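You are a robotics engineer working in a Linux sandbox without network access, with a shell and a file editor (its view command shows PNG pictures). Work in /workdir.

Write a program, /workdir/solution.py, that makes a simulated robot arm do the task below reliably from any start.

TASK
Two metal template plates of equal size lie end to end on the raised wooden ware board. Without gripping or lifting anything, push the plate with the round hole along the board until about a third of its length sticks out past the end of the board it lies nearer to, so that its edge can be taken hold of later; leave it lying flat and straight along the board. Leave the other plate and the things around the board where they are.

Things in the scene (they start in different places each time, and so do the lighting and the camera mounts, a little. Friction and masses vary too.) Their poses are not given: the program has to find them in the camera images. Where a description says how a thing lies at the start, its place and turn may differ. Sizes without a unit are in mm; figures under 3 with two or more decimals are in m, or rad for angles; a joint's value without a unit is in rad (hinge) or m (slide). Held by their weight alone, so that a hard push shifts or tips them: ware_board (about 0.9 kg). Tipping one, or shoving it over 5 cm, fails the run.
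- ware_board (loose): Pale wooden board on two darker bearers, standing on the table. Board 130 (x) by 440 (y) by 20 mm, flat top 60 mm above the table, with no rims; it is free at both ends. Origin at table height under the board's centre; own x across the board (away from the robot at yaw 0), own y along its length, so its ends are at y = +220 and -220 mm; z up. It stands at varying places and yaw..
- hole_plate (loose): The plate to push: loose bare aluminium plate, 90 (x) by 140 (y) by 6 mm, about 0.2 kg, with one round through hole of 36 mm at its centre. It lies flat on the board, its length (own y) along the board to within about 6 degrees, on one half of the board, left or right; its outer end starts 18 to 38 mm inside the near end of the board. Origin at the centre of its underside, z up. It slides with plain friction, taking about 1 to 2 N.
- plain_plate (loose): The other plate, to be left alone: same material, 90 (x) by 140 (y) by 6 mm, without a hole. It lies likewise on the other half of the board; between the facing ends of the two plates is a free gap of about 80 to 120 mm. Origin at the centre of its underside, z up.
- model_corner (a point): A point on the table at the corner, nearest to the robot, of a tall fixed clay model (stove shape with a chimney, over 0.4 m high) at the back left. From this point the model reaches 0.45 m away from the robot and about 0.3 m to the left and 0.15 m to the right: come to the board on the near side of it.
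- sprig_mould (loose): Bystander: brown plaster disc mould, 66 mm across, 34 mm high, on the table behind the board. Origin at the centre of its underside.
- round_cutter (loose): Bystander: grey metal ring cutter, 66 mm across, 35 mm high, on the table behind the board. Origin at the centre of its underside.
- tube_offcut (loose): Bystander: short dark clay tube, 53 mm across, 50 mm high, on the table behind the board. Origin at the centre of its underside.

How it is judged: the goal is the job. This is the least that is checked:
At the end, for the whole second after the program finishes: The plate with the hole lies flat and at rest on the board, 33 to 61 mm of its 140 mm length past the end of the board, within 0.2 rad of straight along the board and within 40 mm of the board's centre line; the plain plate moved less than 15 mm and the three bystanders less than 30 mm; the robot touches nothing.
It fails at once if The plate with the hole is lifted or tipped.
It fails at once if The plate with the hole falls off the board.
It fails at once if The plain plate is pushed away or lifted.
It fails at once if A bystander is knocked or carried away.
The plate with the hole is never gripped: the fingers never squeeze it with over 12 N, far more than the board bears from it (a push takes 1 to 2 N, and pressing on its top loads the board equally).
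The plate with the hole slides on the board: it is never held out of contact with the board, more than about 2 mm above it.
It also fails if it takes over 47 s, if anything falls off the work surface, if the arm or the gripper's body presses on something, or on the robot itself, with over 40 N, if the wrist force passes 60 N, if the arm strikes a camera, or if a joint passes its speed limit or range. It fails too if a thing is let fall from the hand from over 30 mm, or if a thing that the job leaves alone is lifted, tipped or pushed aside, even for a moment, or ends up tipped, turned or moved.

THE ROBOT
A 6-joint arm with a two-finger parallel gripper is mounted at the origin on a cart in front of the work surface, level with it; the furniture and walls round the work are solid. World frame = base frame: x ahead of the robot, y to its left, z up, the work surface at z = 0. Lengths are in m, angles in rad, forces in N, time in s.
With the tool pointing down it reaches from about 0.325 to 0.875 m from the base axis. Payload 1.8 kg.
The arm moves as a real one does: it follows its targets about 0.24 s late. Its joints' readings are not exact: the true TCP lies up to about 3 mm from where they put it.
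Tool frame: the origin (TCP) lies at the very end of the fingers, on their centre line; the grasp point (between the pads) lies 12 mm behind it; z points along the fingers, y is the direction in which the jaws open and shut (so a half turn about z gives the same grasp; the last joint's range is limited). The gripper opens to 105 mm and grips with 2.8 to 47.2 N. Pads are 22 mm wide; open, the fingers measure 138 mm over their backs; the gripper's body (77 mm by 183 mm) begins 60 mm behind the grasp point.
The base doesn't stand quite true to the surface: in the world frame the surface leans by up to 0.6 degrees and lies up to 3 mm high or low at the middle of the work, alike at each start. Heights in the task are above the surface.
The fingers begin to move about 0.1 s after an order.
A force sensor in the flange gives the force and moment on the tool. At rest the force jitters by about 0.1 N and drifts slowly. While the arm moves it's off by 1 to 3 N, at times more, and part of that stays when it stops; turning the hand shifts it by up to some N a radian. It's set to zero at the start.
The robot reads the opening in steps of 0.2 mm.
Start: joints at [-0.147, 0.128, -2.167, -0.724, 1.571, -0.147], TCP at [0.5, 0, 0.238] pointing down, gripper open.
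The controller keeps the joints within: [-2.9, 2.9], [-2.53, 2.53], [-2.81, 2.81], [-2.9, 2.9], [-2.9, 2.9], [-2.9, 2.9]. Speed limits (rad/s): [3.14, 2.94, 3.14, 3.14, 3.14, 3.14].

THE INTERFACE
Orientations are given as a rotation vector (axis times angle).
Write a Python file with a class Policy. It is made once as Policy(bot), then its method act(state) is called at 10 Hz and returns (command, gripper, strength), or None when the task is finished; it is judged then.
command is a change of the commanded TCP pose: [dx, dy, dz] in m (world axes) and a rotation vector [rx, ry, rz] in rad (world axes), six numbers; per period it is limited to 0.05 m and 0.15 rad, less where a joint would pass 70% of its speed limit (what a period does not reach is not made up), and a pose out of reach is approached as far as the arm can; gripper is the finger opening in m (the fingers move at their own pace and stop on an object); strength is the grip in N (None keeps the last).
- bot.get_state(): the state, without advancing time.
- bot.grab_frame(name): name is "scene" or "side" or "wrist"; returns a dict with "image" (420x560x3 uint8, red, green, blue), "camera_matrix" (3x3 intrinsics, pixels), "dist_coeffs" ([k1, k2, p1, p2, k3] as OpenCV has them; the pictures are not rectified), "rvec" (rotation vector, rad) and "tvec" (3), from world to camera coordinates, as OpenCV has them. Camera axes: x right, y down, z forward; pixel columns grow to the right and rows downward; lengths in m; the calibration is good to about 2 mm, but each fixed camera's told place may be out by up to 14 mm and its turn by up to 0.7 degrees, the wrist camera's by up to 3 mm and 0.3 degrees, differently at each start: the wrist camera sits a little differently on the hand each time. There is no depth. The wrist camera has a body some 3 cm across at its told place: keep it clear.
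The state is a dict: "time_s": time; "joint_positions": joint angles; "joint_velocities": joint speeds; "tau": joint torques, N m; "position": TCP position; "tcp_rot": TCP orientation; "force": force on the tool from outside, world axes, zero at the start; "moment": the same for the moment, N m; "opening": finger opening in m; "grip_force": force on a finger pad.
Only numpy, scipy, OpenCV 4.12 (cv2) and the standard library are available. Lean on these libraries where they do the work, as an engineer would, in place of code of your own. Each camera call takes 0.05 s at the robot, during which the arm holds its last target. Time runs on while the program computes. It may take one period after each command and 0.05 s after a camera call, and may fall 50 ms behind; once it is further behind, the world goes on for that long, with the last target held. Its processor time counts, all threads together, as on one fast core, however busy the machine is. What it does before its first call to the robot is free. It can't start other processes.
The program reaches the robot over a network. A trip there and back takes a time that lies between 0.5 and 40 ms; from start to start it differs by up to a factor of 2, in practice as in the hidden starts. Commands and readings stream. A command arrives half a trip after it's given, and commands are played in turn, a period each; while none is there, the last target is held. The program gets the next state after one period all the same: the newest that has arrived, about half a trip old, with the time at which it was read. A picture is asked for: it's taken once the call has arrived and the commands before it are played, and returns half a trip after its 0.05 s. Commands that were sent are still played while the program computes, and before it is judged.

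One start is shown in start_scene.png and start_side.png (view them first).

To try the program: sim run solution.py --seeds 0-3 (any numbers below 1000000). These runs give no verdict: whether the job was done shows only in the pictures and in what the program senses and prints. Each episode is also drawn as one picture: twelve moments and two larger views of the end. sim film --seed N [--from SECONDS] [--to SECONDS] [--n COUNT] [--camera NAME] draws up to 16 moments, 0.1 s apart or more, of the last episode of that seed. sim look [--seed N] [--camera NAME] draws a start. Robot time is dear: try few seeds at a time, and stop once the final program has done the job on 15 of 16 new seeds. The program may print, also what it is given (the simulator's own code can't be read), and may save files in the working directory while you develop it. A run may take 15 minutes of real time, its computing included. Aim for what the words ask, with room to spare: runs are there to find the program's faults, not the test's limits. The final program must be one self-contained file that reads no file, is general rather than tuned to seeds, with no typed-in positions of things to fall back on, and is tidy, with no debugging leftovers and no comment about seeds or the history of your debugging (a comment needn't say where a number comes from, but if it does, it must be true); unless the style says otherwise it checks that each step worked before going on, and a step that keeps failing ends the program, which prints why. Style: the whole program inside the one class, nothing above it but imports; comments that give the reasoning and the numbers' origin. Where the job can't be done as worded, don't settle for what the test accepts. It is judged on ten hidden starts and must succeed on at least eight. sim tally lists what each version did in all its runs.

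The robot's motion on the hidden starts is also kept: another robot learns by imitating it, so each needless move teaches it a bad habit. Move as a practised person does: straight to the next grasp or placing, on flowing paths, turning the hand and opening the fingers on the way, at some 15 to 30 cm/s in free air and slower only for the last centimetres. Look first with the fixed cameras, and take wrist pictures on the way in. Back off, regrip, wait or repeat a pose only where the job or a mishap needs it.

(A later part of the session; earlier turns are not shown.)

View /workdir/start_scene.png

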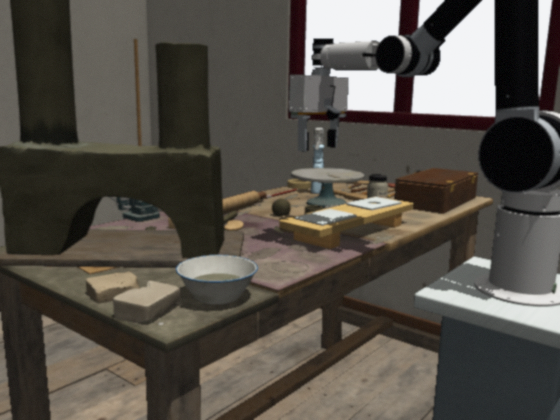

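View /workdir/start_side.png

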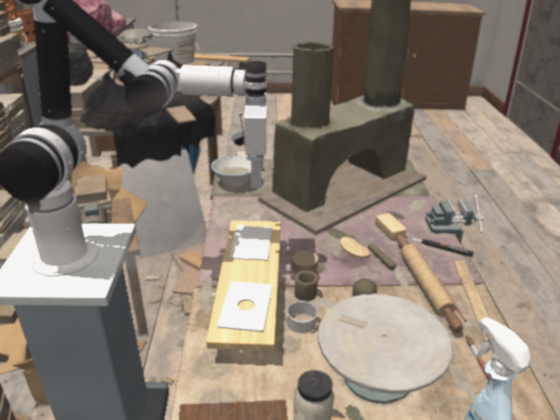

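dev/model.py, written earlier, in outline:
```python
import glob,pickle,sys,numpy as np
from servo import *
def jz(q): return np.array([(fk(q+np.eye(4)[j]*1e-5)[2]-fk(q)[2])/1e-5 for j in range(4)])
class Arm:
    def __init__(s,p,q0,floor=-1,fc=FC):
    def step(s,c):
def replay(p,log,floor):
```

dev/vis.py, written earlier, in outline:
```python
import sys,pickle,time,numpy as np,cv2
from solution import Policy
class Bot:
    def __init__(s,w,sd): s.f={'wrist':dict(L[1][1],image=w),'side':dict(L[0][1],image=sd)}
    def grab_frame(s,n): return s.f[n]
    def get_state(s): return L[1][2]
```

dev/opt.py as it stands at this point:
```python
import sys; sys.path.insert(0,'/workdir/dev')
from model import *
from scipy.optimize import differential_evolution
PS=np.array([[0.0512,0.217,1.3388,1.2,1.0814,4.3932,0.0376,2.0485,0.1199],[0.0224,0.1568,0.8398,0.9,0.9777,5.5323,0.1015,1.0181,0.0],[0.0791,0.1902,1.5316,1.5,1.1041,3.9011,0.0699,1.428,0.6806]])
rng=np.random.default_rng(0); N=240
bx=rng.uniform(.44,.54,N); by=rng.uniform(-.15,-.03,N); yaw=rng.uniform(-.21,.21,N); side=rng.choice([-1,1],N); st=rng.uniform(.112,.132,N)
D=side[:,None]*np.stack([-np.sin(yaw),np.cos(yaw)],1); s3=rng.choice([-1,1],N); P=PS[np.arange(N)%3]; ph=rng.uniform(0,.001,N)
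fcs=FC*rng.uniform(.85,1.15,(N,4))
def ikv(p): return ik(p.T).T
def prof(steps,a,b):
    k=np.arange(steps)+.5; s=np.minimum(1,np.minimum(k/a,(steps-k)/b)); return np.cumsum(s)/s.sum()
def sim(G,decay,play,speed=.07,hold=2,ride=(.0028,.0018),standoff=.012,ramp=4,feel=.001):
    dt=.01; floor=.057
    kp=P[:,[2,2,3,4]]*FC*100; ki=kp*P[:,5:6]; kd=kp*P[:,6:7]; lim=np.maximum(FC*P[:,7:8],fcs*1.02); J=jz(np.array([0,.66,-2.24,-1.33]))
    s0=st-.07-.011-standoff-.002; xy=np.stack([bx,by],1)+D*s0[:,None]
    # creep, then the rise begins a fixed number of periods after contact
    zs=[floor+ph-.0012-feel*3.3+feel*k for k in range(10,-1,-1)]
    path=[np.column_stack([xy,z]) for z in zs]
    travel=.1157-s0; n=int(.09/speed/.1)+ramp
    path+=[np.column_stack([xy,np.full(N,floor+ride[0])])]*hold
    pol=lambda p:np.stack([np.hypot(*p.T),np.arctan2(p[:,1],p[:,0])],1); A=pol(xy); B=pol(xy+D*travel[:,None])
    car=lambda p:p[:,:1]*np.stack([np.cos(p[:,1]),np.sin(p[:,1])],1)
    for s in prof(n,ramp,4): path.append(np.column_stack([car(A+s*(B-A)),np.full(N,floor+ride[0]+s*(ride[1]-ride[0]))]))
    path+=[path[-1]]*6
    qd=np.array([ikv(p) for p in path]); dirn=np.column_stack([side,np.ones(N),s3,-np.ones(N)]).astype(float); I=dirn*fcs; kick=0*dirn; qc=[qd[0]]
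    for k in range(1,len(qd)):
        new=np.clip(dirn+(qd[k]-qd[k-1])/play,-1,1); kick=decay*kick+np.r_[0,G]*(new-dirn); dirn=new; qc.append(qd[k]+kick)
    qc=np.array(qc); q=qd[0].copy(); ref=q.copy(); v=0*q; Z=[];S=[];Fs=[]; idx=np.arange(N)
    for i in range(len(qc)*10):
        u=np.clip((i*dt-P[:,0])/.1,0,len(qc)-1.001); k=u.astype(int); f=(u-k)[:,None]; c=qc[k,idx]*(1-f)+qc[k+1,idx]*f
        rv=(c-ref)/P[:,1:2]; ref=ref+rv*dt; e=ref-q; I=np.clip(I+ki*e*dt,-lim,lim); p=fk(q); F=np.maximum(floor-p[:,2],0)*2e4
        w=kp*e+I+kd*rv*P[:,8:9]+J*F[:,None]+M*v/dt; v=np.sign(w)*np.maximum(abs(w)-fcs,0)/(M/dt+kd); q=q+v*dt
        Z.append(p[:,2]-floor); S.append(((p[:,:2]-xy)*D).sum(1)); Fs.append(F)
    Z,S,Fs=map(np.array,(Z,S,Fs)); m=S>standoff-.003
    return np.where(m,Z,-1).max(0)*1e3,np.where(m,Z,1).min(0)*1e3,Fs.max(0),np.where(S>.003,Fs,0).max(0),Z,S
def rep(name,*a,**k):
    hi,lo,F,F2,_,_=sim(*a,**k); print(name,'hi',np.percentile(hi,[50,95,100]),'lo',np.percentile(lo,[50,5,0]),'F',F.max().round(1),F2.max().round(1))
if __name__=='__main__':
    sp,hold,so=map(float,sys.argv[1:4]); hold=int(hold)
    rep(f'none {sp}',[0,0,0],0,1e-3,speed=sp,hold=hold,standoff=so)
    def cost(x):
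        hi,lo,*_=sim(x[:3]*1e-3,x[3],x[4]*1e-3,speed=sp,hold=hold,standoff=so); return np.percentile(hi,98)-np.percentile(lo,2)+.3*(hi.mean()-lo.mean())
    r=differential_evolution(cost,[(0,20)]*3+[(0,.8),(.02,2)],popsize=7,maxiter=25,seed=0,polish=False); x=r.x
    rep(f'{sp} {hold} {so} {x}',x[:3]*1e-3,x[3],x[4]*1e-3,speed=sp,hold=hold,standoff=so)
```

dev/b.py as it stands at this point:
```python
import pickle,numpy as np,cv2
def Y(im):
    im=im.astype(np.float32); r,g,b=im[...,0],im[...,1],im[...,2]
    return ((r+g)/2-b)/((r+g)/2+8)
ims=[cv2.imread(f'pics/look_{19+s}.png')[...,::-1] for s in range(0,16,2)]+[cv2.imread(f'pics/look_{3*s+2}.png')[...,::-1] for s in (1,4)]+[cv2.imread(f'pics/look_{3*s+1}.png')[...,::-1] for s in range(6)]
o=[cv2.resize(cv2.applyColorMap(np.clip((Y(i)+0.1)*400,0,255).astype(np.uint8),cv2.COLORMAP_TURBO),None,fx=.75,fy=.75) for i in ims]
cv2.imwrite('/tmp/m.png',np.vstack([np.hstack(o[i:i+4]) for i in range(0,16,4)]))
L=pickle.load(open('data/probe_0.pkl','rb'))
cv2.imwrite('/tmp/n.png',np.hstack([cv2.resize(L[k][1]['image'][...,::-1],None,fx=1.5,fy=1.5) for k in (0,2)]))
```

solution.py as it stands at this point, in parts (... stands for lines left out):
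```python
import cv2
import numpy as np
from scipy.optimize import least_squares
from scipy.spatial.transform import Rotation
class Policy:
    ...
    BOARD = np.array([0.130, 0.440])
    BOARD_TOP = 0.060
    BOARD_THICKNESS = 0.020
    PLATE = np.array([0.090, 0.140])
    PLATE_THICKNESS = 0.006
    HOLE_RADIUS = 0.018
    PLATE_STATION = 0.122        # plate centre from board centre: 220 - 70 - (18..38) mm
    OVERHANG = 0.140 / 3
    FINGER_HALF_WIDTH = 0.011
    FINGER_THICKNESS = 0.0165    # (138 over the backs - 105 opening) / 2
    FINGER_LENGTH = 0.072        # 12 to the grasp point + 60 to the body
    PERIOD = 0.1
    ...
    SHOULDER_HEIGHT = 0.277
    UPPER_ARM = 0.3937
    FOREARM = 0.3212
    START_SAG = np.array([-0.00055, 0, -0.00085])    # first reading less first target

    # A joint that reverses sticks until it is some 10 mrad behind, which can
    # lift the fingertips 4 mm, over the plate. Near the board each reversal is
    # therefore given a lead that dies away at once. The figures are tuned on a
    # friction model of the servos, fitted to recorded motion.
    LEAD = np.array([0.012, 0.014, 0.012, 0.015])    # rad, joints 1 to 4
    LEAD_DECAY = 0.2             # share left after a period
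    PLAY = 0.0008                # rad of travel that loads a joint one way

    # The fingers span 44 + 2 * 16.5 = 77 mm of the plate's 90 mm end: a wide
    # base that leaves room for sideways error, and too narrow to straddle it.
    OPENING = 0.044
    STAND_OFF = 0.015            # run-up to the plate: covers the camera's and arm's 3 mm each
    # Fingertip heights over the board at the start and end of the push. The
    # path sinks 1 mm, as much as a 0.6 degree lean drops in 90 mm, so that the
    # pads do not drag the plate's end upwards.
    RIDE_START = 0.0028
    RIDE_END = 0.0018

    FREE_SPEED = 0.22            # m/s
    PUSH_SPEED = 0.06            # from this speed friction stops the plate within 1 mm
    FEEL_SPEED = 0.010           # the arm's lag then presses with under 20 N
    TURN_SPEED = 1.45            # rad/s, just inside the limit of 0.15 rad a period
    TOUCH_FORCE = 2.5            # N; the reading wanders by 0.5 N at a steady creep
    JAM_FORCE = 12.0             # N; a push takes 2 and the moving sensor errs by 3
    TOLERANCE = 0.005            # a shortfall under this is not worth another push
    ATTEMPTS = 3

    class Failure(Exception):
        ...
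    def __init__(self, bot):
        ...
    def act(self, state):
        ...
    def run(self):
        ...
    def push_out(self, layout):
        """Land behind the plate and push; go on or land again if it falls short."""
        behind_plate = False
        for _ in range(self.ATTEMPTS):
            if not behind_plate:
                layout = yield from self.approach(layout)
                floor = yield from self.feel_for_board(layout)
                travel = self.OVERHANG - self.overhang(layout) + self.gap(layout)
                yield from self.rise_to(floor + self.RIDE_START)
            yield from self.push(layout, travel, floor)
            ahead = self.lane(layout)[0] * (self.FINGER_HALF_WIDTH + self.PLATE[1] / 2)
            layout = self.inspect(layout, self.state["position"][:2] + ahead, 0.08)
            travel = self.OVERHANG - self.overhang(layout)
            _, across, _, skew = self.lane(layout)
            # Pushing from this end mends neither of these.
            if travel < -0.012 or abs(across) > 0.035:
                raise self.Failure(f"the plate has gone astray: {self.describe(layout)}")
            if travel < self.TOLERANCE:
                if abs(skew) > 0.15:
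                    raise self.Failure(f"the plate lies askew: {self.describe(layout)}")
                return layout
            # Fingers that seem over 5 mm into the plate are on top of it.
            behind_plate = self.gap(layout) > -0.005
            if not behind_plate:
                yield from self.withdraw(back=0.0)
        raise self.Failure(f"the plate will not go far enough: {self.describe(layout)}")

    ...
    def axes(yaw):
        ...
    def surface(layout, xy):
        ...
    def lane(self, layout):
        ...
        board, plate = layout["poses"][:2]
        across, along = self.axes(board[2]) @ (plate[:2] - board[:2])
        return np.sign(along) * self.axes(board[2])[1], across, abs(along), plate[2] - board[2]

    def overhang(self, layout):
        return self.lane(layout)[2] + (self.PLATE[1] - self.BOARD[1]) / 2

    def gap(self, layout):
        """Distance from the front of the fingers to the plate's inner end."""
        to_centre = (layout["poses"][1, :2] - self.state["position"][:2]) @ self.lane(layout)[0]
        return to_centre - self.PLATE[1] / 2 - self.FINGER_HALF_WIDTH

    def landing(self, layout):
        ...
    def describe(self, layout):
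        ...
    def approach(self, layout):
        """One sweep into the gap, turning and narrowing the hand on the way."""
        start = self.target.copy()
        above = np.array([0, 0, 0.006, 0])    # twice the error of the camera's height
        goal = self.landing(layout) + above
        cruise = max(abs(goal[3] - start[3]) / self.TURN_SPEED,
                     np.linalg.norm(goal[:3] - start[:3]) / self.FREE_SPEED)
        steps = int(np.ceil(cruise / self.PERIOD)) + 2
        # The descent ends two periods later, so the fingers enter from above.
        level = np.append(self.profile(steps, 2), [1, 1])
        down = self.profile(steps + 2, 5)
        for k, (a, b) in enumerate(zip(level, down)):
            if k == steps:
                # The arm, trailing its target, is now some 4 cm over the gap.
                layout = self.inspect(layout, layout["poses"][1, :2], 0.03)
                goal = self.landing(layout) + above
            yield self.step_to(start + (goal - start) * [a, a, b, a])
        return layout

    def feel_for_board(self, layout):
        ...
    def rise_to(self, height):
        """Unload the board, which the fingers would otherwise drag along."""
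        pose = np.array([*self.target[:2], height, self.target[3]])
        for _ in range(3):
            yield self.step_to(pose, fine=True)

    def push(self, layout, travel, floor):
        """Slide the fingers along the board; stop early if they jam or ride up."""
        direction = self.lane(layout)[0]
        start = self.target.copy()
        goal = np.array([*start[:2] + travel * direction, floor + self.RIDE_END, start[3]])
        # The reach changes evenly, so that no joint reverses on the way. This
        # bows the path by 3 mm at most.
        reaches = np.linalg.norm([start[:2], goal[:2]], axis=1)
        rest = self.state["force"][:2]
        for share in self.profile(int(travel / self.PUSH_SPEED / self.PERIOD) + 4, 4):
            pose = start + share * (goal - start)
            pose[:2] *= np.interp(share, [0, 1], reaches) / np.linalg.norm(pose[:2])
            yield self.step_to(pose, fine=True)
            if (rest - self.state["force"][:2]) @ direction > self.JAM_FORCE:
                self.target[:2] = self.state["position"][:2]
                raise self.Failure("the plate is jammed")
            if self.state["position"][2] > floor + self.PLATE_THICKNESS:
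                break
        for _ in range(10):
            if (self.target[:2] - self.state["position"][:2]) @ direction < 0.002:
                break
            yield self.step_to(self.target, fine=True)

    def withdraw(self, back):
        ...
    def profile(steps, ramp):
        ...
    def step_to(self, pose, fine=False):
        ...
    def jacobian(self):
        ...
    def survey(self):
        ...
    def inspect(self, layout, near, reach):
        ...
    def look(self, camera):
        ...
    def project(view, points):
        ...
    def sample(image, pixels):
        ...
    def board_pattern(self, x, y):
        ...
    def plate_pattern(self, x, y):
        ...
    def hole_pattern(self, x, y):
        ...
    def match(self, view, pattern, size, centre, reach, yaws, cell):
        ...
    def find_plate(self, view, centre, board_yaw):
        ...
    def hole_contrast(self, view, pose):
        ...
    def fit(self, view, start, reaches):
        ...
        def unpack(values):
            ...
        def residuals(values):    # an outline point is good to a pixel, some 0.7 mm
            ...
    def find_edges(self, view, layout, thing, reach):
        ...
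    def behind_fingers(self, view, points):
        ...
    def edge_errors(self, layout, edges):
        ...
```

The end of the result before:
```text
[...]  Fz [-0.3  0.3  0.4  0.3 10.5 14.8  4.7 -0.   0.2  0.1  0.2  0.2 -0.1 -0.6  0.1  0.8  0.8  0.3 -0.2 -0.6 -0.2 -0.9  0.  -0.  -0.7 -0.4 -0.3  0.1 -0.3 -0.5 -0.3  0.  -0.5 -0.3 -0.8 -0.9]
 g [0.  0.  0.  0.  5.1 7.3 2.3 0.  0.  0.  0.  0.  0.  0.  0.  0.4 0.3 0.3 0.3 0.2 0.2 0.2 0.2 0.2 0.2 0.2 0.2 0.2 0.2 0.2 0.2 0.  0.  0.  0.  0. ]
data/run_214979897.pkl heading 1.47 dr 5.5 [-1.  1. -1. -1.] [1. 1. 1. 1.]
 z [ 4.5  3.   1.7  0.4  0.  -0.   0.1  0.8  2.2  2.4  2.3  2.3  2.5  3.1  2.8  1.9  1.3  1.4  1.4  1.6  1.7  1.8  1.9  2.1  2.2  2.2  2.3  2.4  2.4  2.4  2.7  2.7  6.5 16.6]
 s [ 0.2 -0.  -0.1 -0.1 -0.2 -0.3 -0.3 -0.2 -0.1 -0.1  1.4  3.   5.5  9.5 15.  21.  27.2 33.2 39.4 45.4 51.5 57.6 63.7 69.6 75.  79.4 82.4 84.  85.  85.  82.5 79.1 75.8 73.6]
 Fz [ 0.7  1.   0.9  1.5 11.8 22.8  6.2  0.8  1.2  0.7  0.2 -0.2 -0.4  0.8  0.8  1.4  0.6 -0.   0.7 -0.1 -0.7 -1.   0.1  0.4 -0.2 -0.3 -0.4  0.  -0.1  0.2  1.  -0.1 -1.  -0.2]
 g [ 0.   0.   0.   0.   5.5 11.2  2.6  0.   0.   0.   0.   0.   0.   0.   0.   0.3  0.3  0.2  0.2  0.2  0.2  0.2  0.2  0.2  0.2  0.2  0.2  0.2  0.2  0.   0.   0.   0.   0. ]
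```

```bash
cd /workdir; cat > dev/refit2.py <<'E'
import sys; sys.path.insert(0,'/workdir/dev')
from model import *
runs=[pickle.load(open(n,'rb')) for n in sorted(glob.glob('data/a/run_*.pkl'))]
dt=.01; n=380; C=[];TS=[];QS=[];FL=[];D0=[];Q0=[]
for log,fr,fits,floor in runs:
    zc=np.array([l[1][2] for l in log]); k=zc.argmin(); T=np.array([l[0]['time_s'] for l in log]); q=np.array([l[0]['joint_positions'][:4] for l in log])
    qc=[]
    for l in log:
        a=np.arctan2(l[2][1],l[2][0])-.14
        from scipy.spatial.transform import Rotation as R
        z=R.from_rotvec(l[3]).apply([0,0,1]); qc.append(ik(l[2],z@[np.cos(a),np.sin(a),0]))
    qc=np.array(qc); t0=T[k-4]; kt=[];kq=[]
    for i in range(1,len(T)-1): kt+=[T[i+1]-.1+1e-4,T[i+1]]; kq+=[qc[i-1],qc[i]]
    C.append((np.maximum.accumulate(kt)-t0,np.array(kq))); TS.append(T[k-4:k+25]-t0); QS.append(q[k-4:k+25]); FL.append(floor+.00025); D0.append(log[k][4]); Q0.append(q[k-4])
FL,D0,Q0,TS,QS=map(np.array,(FL,D0,Q0,TS,QS)); J=jz(np.array([0,.66,-2.24,-1.33]))
def run(p):
    delay,T=p[:2]; kp=p[[2,2,3,4]]*FC*100; ki=kp*p[[5,5,6,7]]; kd=kp*p[8]; lim=FC*p[9]; ff=p[10]
    ts=np.arange(-100,n)*dt; c=np.array([np.stack([np.interp(ts-delay,kt,kq[:,j]) for j in range(4)],1) for kt,kq in C]).transpose(1,0,2)
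    ref=c[0].copy()
    for i in range(100): ref+=(c[i]-ref)/T*dt
    q=Q0.copy(); v=0*q; I=D0*FC; Q=[]
    for i in range(100,100+n):
        Q.append(q); rv=(c[i]-ref)/T; ref=ref+rv*dt; e=ref-q; I=np.clip(I+ki*e*dt,-lim,lim); F=np.maximum(FL-fk(q)[:,2],0)*2e4
        w=kp*e+I+kd*rv*ff+J*F[:,None]+M*v/dt; v=np.sign(w)*np.maximum(abs(w)-FC,0)/(M/dt+kd); q=q+v*dt
    Q=np.array(Q); return np.array([np.stack([np.interp(TS[r],np.arange(n)*dt,Q[:,r,j]) for j in range(4)],1) for r in range(len(C))])
def res(p):
    Q=run(p); return np.append(((Q-QS)[:,4:]*[.3,1,.5,.5]).ravel(),2*(fk(Q)-fk(QS))[:,4:,2])*1e3
p0=np.array([[.05,.2,1.3,1.2,1.1,4.4,4.4,4.4,.04,2,.2],[.03,.16,.9,.9,1,5.5,5.5,5.5,.1,1.1,.1],[.1,.15,2,2,2,4,4,4,.04,1.3,.6]][int(sys.argv[1])])
f=least_squares(res,p0,diff_step=2e-2,x_scale=p0,max_nfev=40,bounds=([0,.05,.3,.3,.3,1,1,1,.005,1,0],[.3,.4,4,4,4,15,15,15,.3,3,1.2])); print(f.x.round(4).tolist(),f.fun.std())
np.set_printoptions(precision=1); print(((fk(run(f.x))-fk(QS))[:,8:,2]*1e3))
E
export OMP_NUM_THREADS=1; for k in 0 1 2; do python3 dev/refit2.py $k > /tmp/r$k & done; wait; cat /tmp/r0 /tmp/r1 /tmp/r2
```

```text
[0.0738, 0.1924, 1.8059, 2.1207, 1.9371, 4.2465, 3.1045, 2.694, 0.0487, 2.0676, 0.0] 0.34162267760789633
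[[ 0.5  0.4  0.4 -0.2 -0.2 -0.3 -0.  -0.1  0.1 -0.  -0.4 -0.3 -0.1 -0.1 -0.1 -0.1 -0.1 -0.  -0.  -0.   0. ]
 [-0.1 -0.7 -0.7 -0.1  0.6  0.1  0.3  0.2 -0.1 -0.4 -0.3 -0.1 -0.  -0.  -0.  -0.  -0.  -0.   0.   0.   0. ]
 [ 0.2 -0.1 -0.2  0.3  0.2 -0.1  0.1 -0.  -0.3 -0.3 -0.1 -0.1 -0.1 -0.1 -0.1 -0.1 -0.1 -0.  -0.  -0.   0. ]
 [ 0.1 -0.4 -0.4 -0.3  0.1  0.1  0.   0.2  0.1  0.1  0.1  0.1  0.1 -0.1 -0.6 -0.5 -0.1 -0.1 -0.1 -0.1 -0.1]
 [ 0.4  0.  -0.2 -0.2 -0.2 -0.1 -0.4 -0.2 -0.1 -0.2 -0.3 -0.3 -0.3 -0.3 -0.3 -0.3 -0.3 -0.3 -0.2  0.   0.2]
 [ 0.2  0.  -0.2 -0.   0.1  0.4  0.1 -0.3 -0.4 -0.4 -0.3 -0.2 -0.3 -0.2 -0.2 -0.1 -0.1 -0.1 -0.1 -0.1 -0.1]
 [ 0.3  0.1 -0.2 -0.2 -0.3 -0.4 -0.2 -0.  -0.5 -0.3 -0.2 -0.1 -0.   0.  -0.   0.  -0.   0.  -0.   0.   0. ]
 [-0.1 -0.3 -0.3 -0.2 -0.1  0.4  0.2  0.1 -0.3 -0.1 -0.1 -0.1 -0.1 -0.1 -0.1 -0.1 -0.1 -0.1 -0.1 -0.1 -0.1]]
[0.0847, 0.1522, 1.4338, 1.7496, 1.5877, 3.8935, 2.9579, 2.7325, 0.0475, 1.0178, 0.1454] 0.36461458926650614
[[ 0.4  0.5  0.4 -0.2  0.2  0.1  0.2  0.1  0.1 -0.   0.  -0.1 -0.2 -0.2 -0.2 -0.2 -0.1 -0.1 -0.1 -0.1 -0.1]
 [ 0.1 -0.2 -0.4 -0.1  0.6 -0.   0.1  0.2  0.3  0.1 -0.2 -0.1 -0.1 -0.1 -0.1 -0.1 -0.1 -0.1 -0.1 -0.1 -0.1]
 [ 0.4  0.  -0.1  0.3  0.4 -0.1  0.1  0.1  0.2 -0.  -0.1 -0.2 -0.1 -0.1 -0.2 -0.1 -0.1 -0.1 -0.1 -0.1 -0.1]
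 [ 0.3 -0.1 -0.2 -0.2  0.1  0.2 -0.1  0.1  0.1  0.1  0.2  0.2  0.2  0.1 -0.5 -0.5 -0.2 -0.2 -0.2 -0.2 -0.1]
 [ 0.4  0.  -0.3 -0.3 -0.2 -0.1 -0.3 -0.2 -0.1 -0.2 -0.3 -0.2 -0.3 -0.3 -0.3 -0.3 -0.3 -0.3 -0.3 -0.1  0.1]
 [ 0.3  0.2 -0.2  0.   0.2  0.1 -0.5 -0.8 -0.5 -0.3 -0.2 -0.1 -0.1 -0.1 -0.   0.   0.   0.  -0.  -0.  -0. ]
 [ 0.4  0.3 -0.1 -0.1  0.  -0.2 -0.1  0.1 -0.4 -0.2 -0.1  0.1  0.2  0.2  0.1  0.1  0.1  0.1  0.1  0.1  0.1]
 [ 0.1  0.1 -0.1 -0.   0.   0.4  0.3  0.2 -0.2 -0.  -0.   0.1  0.   0.1  0.1  0.1  0.   0.   0.1  0.1 -0. ]]
[0.0737, 0.1924, 1.8299, 2.0865, 1.956, 4.199, 3.1721, 2.6857, 0.0497, 2.1021, 0.0004] 0.3420016650675094
[[ 0.5  0.4  0.4 -0.2 -0.3 -0.3 -0.  -0.   0.1 -0.  -0.4 -0.3 -0.1 -0.1 -0.1 -0.1 -0.  -0.  -0.  -0.   0. ]
 [-0.1 -0.7 -0.7 -0.1  0.5  0.1  0.3  0.2 -0.1 -0.4 -0.3 -0.  -0.  -0.  -0.  -0.  -0.  -0.   0.   0.   0. ]
 [ 0.2 -0.2 -0.2  0.3  0.2 -0.1  0.1  0.  -0.3 -0.2 -0.1 -0.  -0.1 -0.1 -0.1 -0.1 -0.  -0.  -0.  -0.   0. ]
 [ 0.1 -0.4 -0.4 -0.3  0.1  0.1  0.1  0.2  0.1  0.1  0.1  0.1  0.1 -0.1 -0.6 -0.5 -0.1 -0.1 -0.1 -0.1 -0.1]
 [ 0.4 -0.  -0.2 -0.2 -0.2 -0.1 -0.4 -0.2 -0.1 -0.2 -0.3 -0.3 -0.3 -0.3 -0.3 -0.3 -0.3 -0.3 -0.2  0.   0.2]
 [ 0.2  0.  -0.2 -0.   0.1  0.4  0.1 -0.3 -0.4 -0.4 -0.3 -0.3 -0.3 -0.2 -0.2 -0.1 -0.1 -0.1 -0.1 -0.1 -0. ]
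 [ 0.3  0.1 -0.2 -0.1 -0.2 -0.4 -0.2 -0.  -0.5 -0.3 -0.2 -0.1 -0.   0.  -0.   0.  -0.   0.  -0.   0.   0. ]
 [-0.1 -0.4 -0.3 -0.2 -0.1  0.4  0.2  0.  -0.3 -0.1 -0.1 -0.1 -0.1 -0.1 -0.1 -0.1 -0.1 -0.1 -0.1 -0.1 -0.1]]
```

```bash
cd /workdir; python3 - <<'E'
s=open('dev/opt.py').read()
import re
s=re.sub(r"PS=np.array\(.*\n","PS=np.array([[0.0738,0.1924,1.8059,2.1207,1.9371,4.2465,0.0487,2.0676,0.0,3.1,2.69],[0.0847,0.1522,1.4338,1.7496,1.5877,3.8935,0.0475,1.0178,0.1454,2.96,2.73],[0.0738,0.1924,1.8059,2.1207,1.9371,4.2465,0.0487,2.0676,0.0,3.1,2.69]])\n",s,1)
s=s.replace("ki=kp*P[:,5:6]","ki=kp*P[:,[5,5,9,10]]").replace("uniform(.85,1.15","uniform(.92,1.08").replace("feel=.001","feel=.0008").replace("ride=(.0028,.0018)","ride=(.00255,.00155)")
s=s[:s.index("if __name__")]+'''if __name__=='__main__':
    sp,hold,so=map(float,sys.argv[1:4]); hold=int(hold)
    rep('present',np.array([14,12,15])*1e-3,.2,.8e-3,speed=sp,hold=hold,standoff=so)
    def cost(x):
        hi,lo,*_=sim(x[:3]*1e-3,x[3],x[4]*1e-3,speed=sp,hold=hold,standoff=so); return np.percentile(hi,99)-np.percentile(lo,1)+.6*(hi.mean()-lo.mean())
    r=differential_evolution(cost,[(0,20)]*3+[(0,.8),(.02,2)],popsize=7,maxiter=25,seed=int(sys.argv[4]),polish=False); x=r.x
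    rep(f'{sp} {hold} {so} {x}',x[:3]*1e-3,x[3],x[4]*1e-3,speed=sp,hold=hold,standoff=so)
'''
open('dev/opt.py','w').write(s)
E
export OMP_NUM_THREADS=1; for a in "0.06 2 0.015 0" "0.06 3 0.015 0" "0.06 3 0.015 1" "0.06 2 0.015 1"; do python3 dev/opt.py $a & done; wait
```

```text
present hi [2.462 2.983 3.394] lo [ 0.932  0.141 -0.322] F 20.5 6.5
0.06 2 0.015 [11.234  7.681  8.541  0.242  1.361] hi [2.194 2.629 2.93 ] lo [1.504 1.006 0.708] F 18.8 0.0
present hi [2.462 2.983 3.394] lo [ 0.932  0.141 -0.322] F 20.5 6.5
0.06 2 0.015 [11.605  8.033  9.112  0.22   1.31 ] hi [2.191 2.556 2.981] lo [1.502 0.965 0.668] F 18.8 0.0
present hi [2.535 3.092 3.51 ] lo [ 0.738  0.018 -0.435] F 20.5 9.2
0.06 3 0.015 [10.745 10.363  9.947  0.292  0.208] hi [2.245 2.662 3.176] lo [1.551 1.358 0.922] F 18.4 0.0
present hi [2.535 3.092 3.51 ] lo [ 0.738  0.018 -0.435] F 20.5 9.2
0.06 3 0.015 [10.275  6.445  9.559  0.363  0.057] hi [2.239 2.602 2.969] lo [1.551 1.295 0.591] F 19.5 0.0
<stdin>:3: DeprecationWarning: 'count' is passed as positional argument
```

```bash
cd /workdir; python3 - <<'E'
import sys; sys.path.insert(0,'dev')
from opt import *
for hold in (2,3):
  for G,d,p in (([11,8,9],.25,1.3),([11,8,9],.25,.8),([10.5,8.5,9.5],.3,.4)):
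    rep(f'{hold} {G} {d} {p}',np.array(G)*1e-3,d,p*1e-3,speed=.06,hold=hold,standoff=.015,ride=(.00295,.00195))
E
for s in $(seq 100 139); do sim look --seed $s --camera wrist; sim look --seed $s --camera side; done | awk '{print $2}' > /tmp/looks; head -2 /tmp/looks; wc -l /tmp/looks
```

```text
2 [11, 8, 9] 0.25 1.3 hi [2.609 2.982 3.493] lo [1.94  1.558 1.262] F 18.8 0.0
2 [11, 8, 9] 0.25 0.8 hi [2.641 3.218 3.812] lo [1.947 1.63  1.388] F 18.8 0.0
2 [10.5, 8.5, 9.5] 0.3 0.4 hi [2.763 3.62  4.235] lo [1.95  1.677 1.489] F 19.2 0.0
3 [11, 8, 9] 0.25 1.3 hi [2.561 2.976 3.266] lo [1.87  1.27  0.894] F 18.8 0.0
3 [11, 8, 9] 0.25 0.8 hi [2.549 3.023 3.448] lo [1.943 1.519 0.917] F 18.8 0.0
3 [10.5, 8.5, 9.5] 0.3 0.4 hi [2.569 3.018 3.444] lo [1.949 1.714 1.173] F 19.2 0.0
/workdir/pics/look_51.png
/workdir/pics/look_52.png
80 /tmp/looks
```

```bash
cd /workdir; python3 - <<'E'
s=open('solution.py').read()
def rp(a,b):
    global s
    assert s.count(a)==1,a
    s=s.replace(a,b)
rp("""    # therefore given a lead that dies away at once. The figures are tuned on a
    # friction model of the servos, fitted to recorded motion.
    LEAD = np.array([0.012, 0.014, 0.012, 0.015])    # rad, joints 1 to 4
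    LEAD_DECAY = 0.2             # share left after a period
    PLAY = 0.0008 ""","""    # therefore given a lead that dies away at once. The figures are tuned on a
    # friction model of joints 2 to 4, fitted to recorded motion; joint 1 takes
    # those of joint 2.
    LEAD = np.array([0.011, 0.011, 0.008, 0.009])    # rad, joints 1 to 4
    LEAD_DECAY = 0.25            # share left after a period
    PLAY = 0.0013 """)
rp("""    # Fingertip heights over the board at the start and end of the push. The
    # path sinks 1 mm, as much as a 0.6 degree lean drops in 90 mm, so that the
    # pads do not drag the plate's end upwards.
    RIDE_START = 0.0028
    RIDE_END = 0.0018
""","""    # Fingertip heights over the board at the start and end of the push, about
    # half way up the plate's edge. The path sinks 1 mm, as much as a 0.6 degree
    # lean drops in 90 mm, so that the pads do not drag the plate's end upwards.
    RIDE_START = 0.0032
    RIDE_END = 0.0022
    LOST_TRAVEL = 0.001          # what the trailing arm leaves undone when it turns back
""")
rp("FEEL_SPEED = 0.010           # the arm's lag then presses with under 20 N","FEEL_SPEED = 0.008           # the arm's lag then makes a touch of 10 to 20 N")
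rp("above = np.array([0, 0, 0.006, 0])    # twice the error of the camera's height","above = np.array([0, 0, 0.006, 0])    # twice the 3 mm the camera's height may be out")
rp("for _ in range(3):\n            yield self.step_to(pose, fine=True)","for _ in range(2):\n            yield self.step_to(pose, fine=True)")
rp("goal = np.array([*start[:2] + travel * direction, floor + self.RIDE_END, start[3]])","end = start[:2] + (travel + self.LOST_TRAVEL) * direction\n        goal = np.array([*end, floor + self.RIDE_END, start[3]])")
rp("np.linalg.norm([start[:2], goal[:2]], axis=1)","np.linalg.norm([start[:2], end], axis=1)")
rp("travel = self.OVERHANG - self.overhang(layout) + self.gap(layout)\n","travel = self.OVERHANG - self.overhang(layout) + self.gap(layout, self.target)\n")
rp("behind_plate = self.gap(layout) > -0.005","behind_plate = self.gap(layout, self.state[\"position\"]) > -0.005")
rp("def gap(self, layout):","def gap(self, layout, hand):")
rp("""(layout["poses"][1, :2] - self.state["position"][:2]) @ self.lane""","""(layout["poses"][1, :2] - hand[:2]) @ self.lane""")
open('solution.py','w').write(s)
E
cat > dev/vis2.py <<'E'
import sys; sys.path.insert(0,'/workdir/dev')
from vis import *
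class Q(Policy):
    def match(s,*a):
        r=super().match(*a); s.sc=getattr(s,'sc',[])+[r]; return r
    def hole_contrast(s,*a):
        r=super().hole_contrast(*a); s.h=getattr(s,'h',[])+[r]; return r
    def fit(s,v,*a):
        r=super().fit(v,*a); s.v=v; s.e=r[1]; return r
out=[];Bs=[]
for i in range(40):
    b=Bot(rd(51+2*i),rd(52+2*i)); P=Q(b)
    try: lay=P.survey()
    except P.Failure as e: print(i,'FAIL',e); continue
    B=lay['poses'][0]; rel=(lay['poses'][1:,:2]-B[:2])@P.axes(B[2]).T; Bs.append(B)
    print(100+i,P.sc[0][0]-B,np.array([x[1] for x in P.sc[:2]]),np.array(P.h).round(2),'|',B,round(lay['plane'][0]*1000,1),rel.ravel(),lay['poses'][1:,2]-B[2],np.bincount(P.e[:,0].astype(int)),f'{P.edge_errors(lay,P.e).std()*1000:.2f}')
    out.append(cv2.resize(draw(P,P.v,b.f['wrist']['image'],lay,P.e[:0])[100:680],None,fx=.36,fy=.36,interpolation=cv2.INTER_AREA))
print(np.min(Bs,0),np.max(Bs,0))
cv2.imwrite('/tmp/m.png',np.vstack([np.hstack(out[i:i+5]) for i in range(0,len(out)-4,5)]))
E
python3 dev/vis2.py
```

View /tmp/m.png

```text
100 [0.008 0.029 0.02 ] [0.443 0.729] [ 0.34  0.24 -0.    0.  ] | [ 0.508 -0.059 -0.1  ] 57.2 [ 0.011  0.124  0.004 -0.127] [ 0.083 -0.043] [118 120 120] 0.29
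101 [ 0.015  0.01  -0.031] [0.513 0.669] [-0.   -0.    0.35  0.27] | [ 0.495 -0.07   0.111] 57.5 [ 0.011 -0.127 -0.005  0.129] [-0.026  0.036] [ 89 119 118] 0.35
102 [-0.001 -0.02  -0.001] [0.377 0.719] [-0.    0.    0.39  0.14] | [ 0.481 -0.046  0.001] 53.6 [ 0.012 -0.127  0.004  0.122] [ 0.014 -0.032] [110 120 119] 0.28
103 [ 0.015  0.036 -0.04 ] [0.459 0.677] [ 0.29  0.05 -0.    0.  ] | [ 0.483 -0.084  0.2  ] 56.6 [ 0.008  0.117  0.005 -0.123] [0.035 0.053] [ 56 119 118] 0.35
104 [-0.013  0.035 -0.014] [0.557 0.737] [ 0.35  0.12 -0.    0.  ] | [ 0.517 -0.077 -0.066] 57.8 [-0.004  0.127  0.003 -0.117] [-0.018  0.008] [ 99 119 119] 0.25
105 [-0.007  0.011 -0.023] [0.468 0.648] [ 0.   -0.01  0.34  0.21] | [ 0.445 -0.107  0.023] 56.7 [ 0.003 -0.125  0.004  0.124] [ 0.028 -0.056] [ 74  97 118] 0.32
106 [-0.011  0.035 -0.057] [0.478 0.661] [ 0.32  0.05 -0.   -0.  ] | [ 0.521 -0.077  0.057] 57.8 [ 0.011  0.117 -0.004 -0.129] [-0.061 -0.085] [ 89 120 112] 0.23
107 [-0.015  0.008 -0.004] [0.513 0.649] [0.02 0.01 0.4  0.24] | [ 0.465 -0.068  0.164] 54.7 [-0.009 -0.118 -0.001  0.115] [ 0.098 -0.058] [ 94 110 120] 0.31
108 [-0.004  0.01  -0.026] [0.487 0.657] [ 0.31  0.12 -0.    0.  ] | [ 0.472 -0.07   0.186] 54.8 [-0.004  0.121 -0.004 -0.115] [-0.051 -0.028] [ 89 120 118] 0.34
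109 [-0.009  0.025 -0.016] [0.561 0.499] [ 0.   -0.    0.37  0.29] | [ 0.459 -0.181  0.176] 56.5 [ 0.006 -0.119 -0.009  0.125] [-0.095 -0.099] [68 59 93] 0.30
110 [ 0.003  0.009 -0.074] [0.538 0.661] [ 0.34  0.26 -0.   -0.  ] | [ 0.525 -0.057  0.074] 58.4 [-0.007  0.129 -0.01  -0.123] [ 0.04  -0.048] [114 119 120] 0.26
111 [-0.001 -0.028 -0.055] [0.619 0.596] [ 0.34  0.31 -0.   -0.  ] | [ 0.487 -0.152  0.135] 56.8 [ 0.006  0.116 -0.006 -0.127] [0.095 0.043] [ 76 120  66] 0.24
112 [ 0.003  0.029 -0.06 ] [0.372 0.716] [0.34 0.11 0.   0.  ] | [ 0.501 -0.065  0.14 ] 57.2 [ 0.001  0.121 -0.006 -0.129] [ 0.044 -0.065] [105 120 118] 0.29
113 [-0.009 -0.011 -0.033] [0.542 0.659] [0.01 0.   0.34 0.25] | [ 0.495 -0.109  0.113] 56.6 [-0.011 -0.119 -0.001  0.13 ] [-0.064  0.024] [ 81  88 120] 0.32
114 [ 0.018 -0.02   0.012] [0.581 0.578] [ 0.38  0.33 -0.    0.  ] | [ 0.456 -0.16   0.148] 54.3 [ 0.002  0.125  0.009 -0.129] [ 0.002 -0.097] [ 69 104  65] 0.32
115 [ 0.008  0.025 -0.031] [0.478 0.624] [0.   0.   0.38 0.24] | [ 0.514 -0.043  0.191] 53.3 [-0.007 -0.124 -0.012  0.116] [-0.018 -0.063] [113 119 117] 0.29
116 [ 0.003  0.04  -0.078] [0.568 0.718] [-0.03 -0.02  0.36  0.21] | [ 0.483 -0.004  0.238] 55.9 [-0.005 -0.123  0.     0.124] [ 0.01  -0.066] [105 118  99] 0.31
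117 [-0.007  0.007 -0.023] [0.578 0.654] [-0.    0.    0.4   0.29] | [ 0.469 -0.145  0.023] 54.4 [-0.008 -0.121 -0.     0.119] [-0.023 -0.039] [ 79  76 114] 0.31
118 [0.004 0.033 0.002] [0.483 0.648] [ 0.29  0.07 -0.    0.  ] | [ 0.464 -0.093 -0.002] 55.9 [ 0.005  0.122 -0.001 -0.115] [0.07  0.055] [ 80 120 117] 0.31
119 [ 0.013  0.022 -0.021] [0.493 0.683] [0.33 0.2  0.   0.  ] | [ 0.467 -0.1    0.181] 58.5 [-0.003  0.121 -0.006 -0.123] [ 0.011 -0.044] [ 79 119  96] 0.35
120 [-0.    -0.003  0.034] [0.544 0.705] [ 0.39  0.32 -0.    0.  ] | [ 0.51  -0.087  0.126] 55.7 [ 0.001  0.124  0.012 -0.12 ] [-0.025 -0.003] [ 87 120 120] 0.30
121 [ 0.005 -0.022 -0.025] [0.493 0.514] [-0.    0.    0.33  0.22] | [ 0.529 -0.14   0.105] 58.0 [-0.007 -0.13   0.002  0.127] [-0.024  0.035] [ 80  66 120] 0.25
122 [0.006 0.031 0.039] [0.482 0.653] [ 0.37  0.19 -0.    0.  ] | [ 0.498 -0.091 -0.039] 55.0 [ 0.008  0.123  0.01  -0.115] [-0.084  0.029] [ 90 118 119] 0.28
123 [-0.     0.004  0.04 ] [0.495 0.542] [ 0.   -0.    0.38  0.25] | [ 0.516 -0.172 -0.04 ] 58.3 [ 0.007 -0.116 -0.008  0.127] [-0.049 -0.052] [ 76  58 119] 0.24
124 [ 0.019  0.039 -0.041] [0.511 0.716] [-0.    0.02  0.37  0.24] | [ 0.467 -0.045 -0.039] 55.0 [ 0.008 -0.116  0.012  0.127] [0.07  0.039] [101 107 119] 0.31
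125 [ 0.008  0.003 -0.033] [0.52  0.681] [0.03 0.03 0.33 0.23] | [ 0.484 -0.069 -0.047] 56.7 [-0.004 -0.129 -0.01   0.126] [0.076 0.047] [107 116 120] 0.32
126 [-0.014  0.027  0.068] [0.416 0.68 ] [ 0.36  0.18 -0.    0.  ] | [ 0.488 -0.039  0.252] 56.2 [-0.009  0.117  0.    -0.128] [ 0.086 -0.08 ] [100 101 120] 0.23
127 [ 0.001 -0.019  0.016] [0.526 0.665] [0.37 0.27 0.   0.  ] | [ 0.467 -0.053  0.224] 54.8 [-0.005  0.124 -0.006 -0.13 ] [ 0.063 -0.063] [ 94  96 116] 0.29
128 [ 0.004  0.002 -0.032] [0.481 0.661] [0.36 0.29 0.   0.  ] | [ 0.482 -0.08   0.032] 56.5 [-0.01   0.124  0.    -0.124] [ 0.068 -0.032] [ 80 120 120] 0.29
129 [ 0.013 -0.02  -0.057] [0.493 0.7  ] [-0.    0.    0.35  0.27] | [ 0.491 -0.094  0.217] 54.6 [ 0.01  -0.126  0.006  0.127] [-0.027  0.092] [ 75  88 119] 0.31
130 [-0.011  0.021 -0.039] [0.409 0.618] [ 0.31  0.17 -0.    0.  ] | [ 0.443 -0.111  0.039] 55.0 [ 0.006  0.122  0.005 -0.131] [0.002 0.054] [ 74 119  87] 0.32
131 [0.011 0.056 0.055] [0.513 0.787] [ 0.38  0.18  0.   -0.  ] | [ 0.511 -0.044 -0.055] 55.7 [-0.011  0.131  0.003 -0.116] [0.015 0.04 ] [120 120 119] 0.24
132 [-0.005  0.017  0.027] [0.508 0.676] [ 0.35  0.22 -0.    0.  ] | [ 0.479 -0.017  0.213] 57.4 [ 0.008  0.125  0.011 -0.125] [0.087 0.094] [101  96 120] 0.25
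133 [ 0.002  0.038 -0.019] [0.493 0.643] [-0.   -0.    0.27  0.18] | [ 0.532 -0.056  0.099] 57.8 [ 0.001 -0.121  0.002  0.118] [0.075 0.039] [112 120 120] 0.25
134 [-0.012 -0.018  0.051] [0.602 0.67 ] [-0.01 -0.01  0.38  0.31] | [ 0.504 -0.102  0.189] 54.7 [-0.008 -0.123 -0.009  0.115] [0.06  0.086] [ 85  86 120] 0.37
135 [ 0.008 -0.008  0.067] [0.482 0.626] [ 0.35  0.27  0.01 -0.  ] | [ 0.478 -0.082  0.253] 54.1 [-0.007  0.118  0.009 -0.12 ] [-0.001 -0.068] [ 69 118 119] 0.31
136 [ 0.001  0.002 -0.106] [0.506 0.627] [-0.01 -0.    0.32  0.22] | [ 0.479 -0.116  0.026] 54.8 [-0.008 -0.118  0.008  0.122] [-0.056 -0.071] [ 72  92 119] 0.32
137 [-0.021  0.022 -0.035] [0.403 0.636] [ 0.33  0.04 -0.01  0.  ] | [ 0.483 -0.094  0.115] 55.9 [-0.001  0.122 -0.011 -0.123] [-0.03   0.062] [ 84 120 119] 0.30
138 [-0.014 -0.013  0.001] [0.524 0.687] [ 0.33  0.26 -0.   -0.  ] | [ 0.53  -0.089 -0.001] 56.7 [-0.007  0.123 -0.006 -0.124] [-0.062  0.062] [ 86 118 102] 0.24
139 [ 0.002 -0.031  0.003] [0.453 0.647] [-0.    0.    0.33  0.29] | [ 0.436  0.007 -0.083] 57.4 [ 0.009 -0.119  0.011  0.115] [-0.051 -0.075] [101 100 105] 0.32
[ 0.436 -0.181 -0.1  ] [0.532 0.007 0.253]
```

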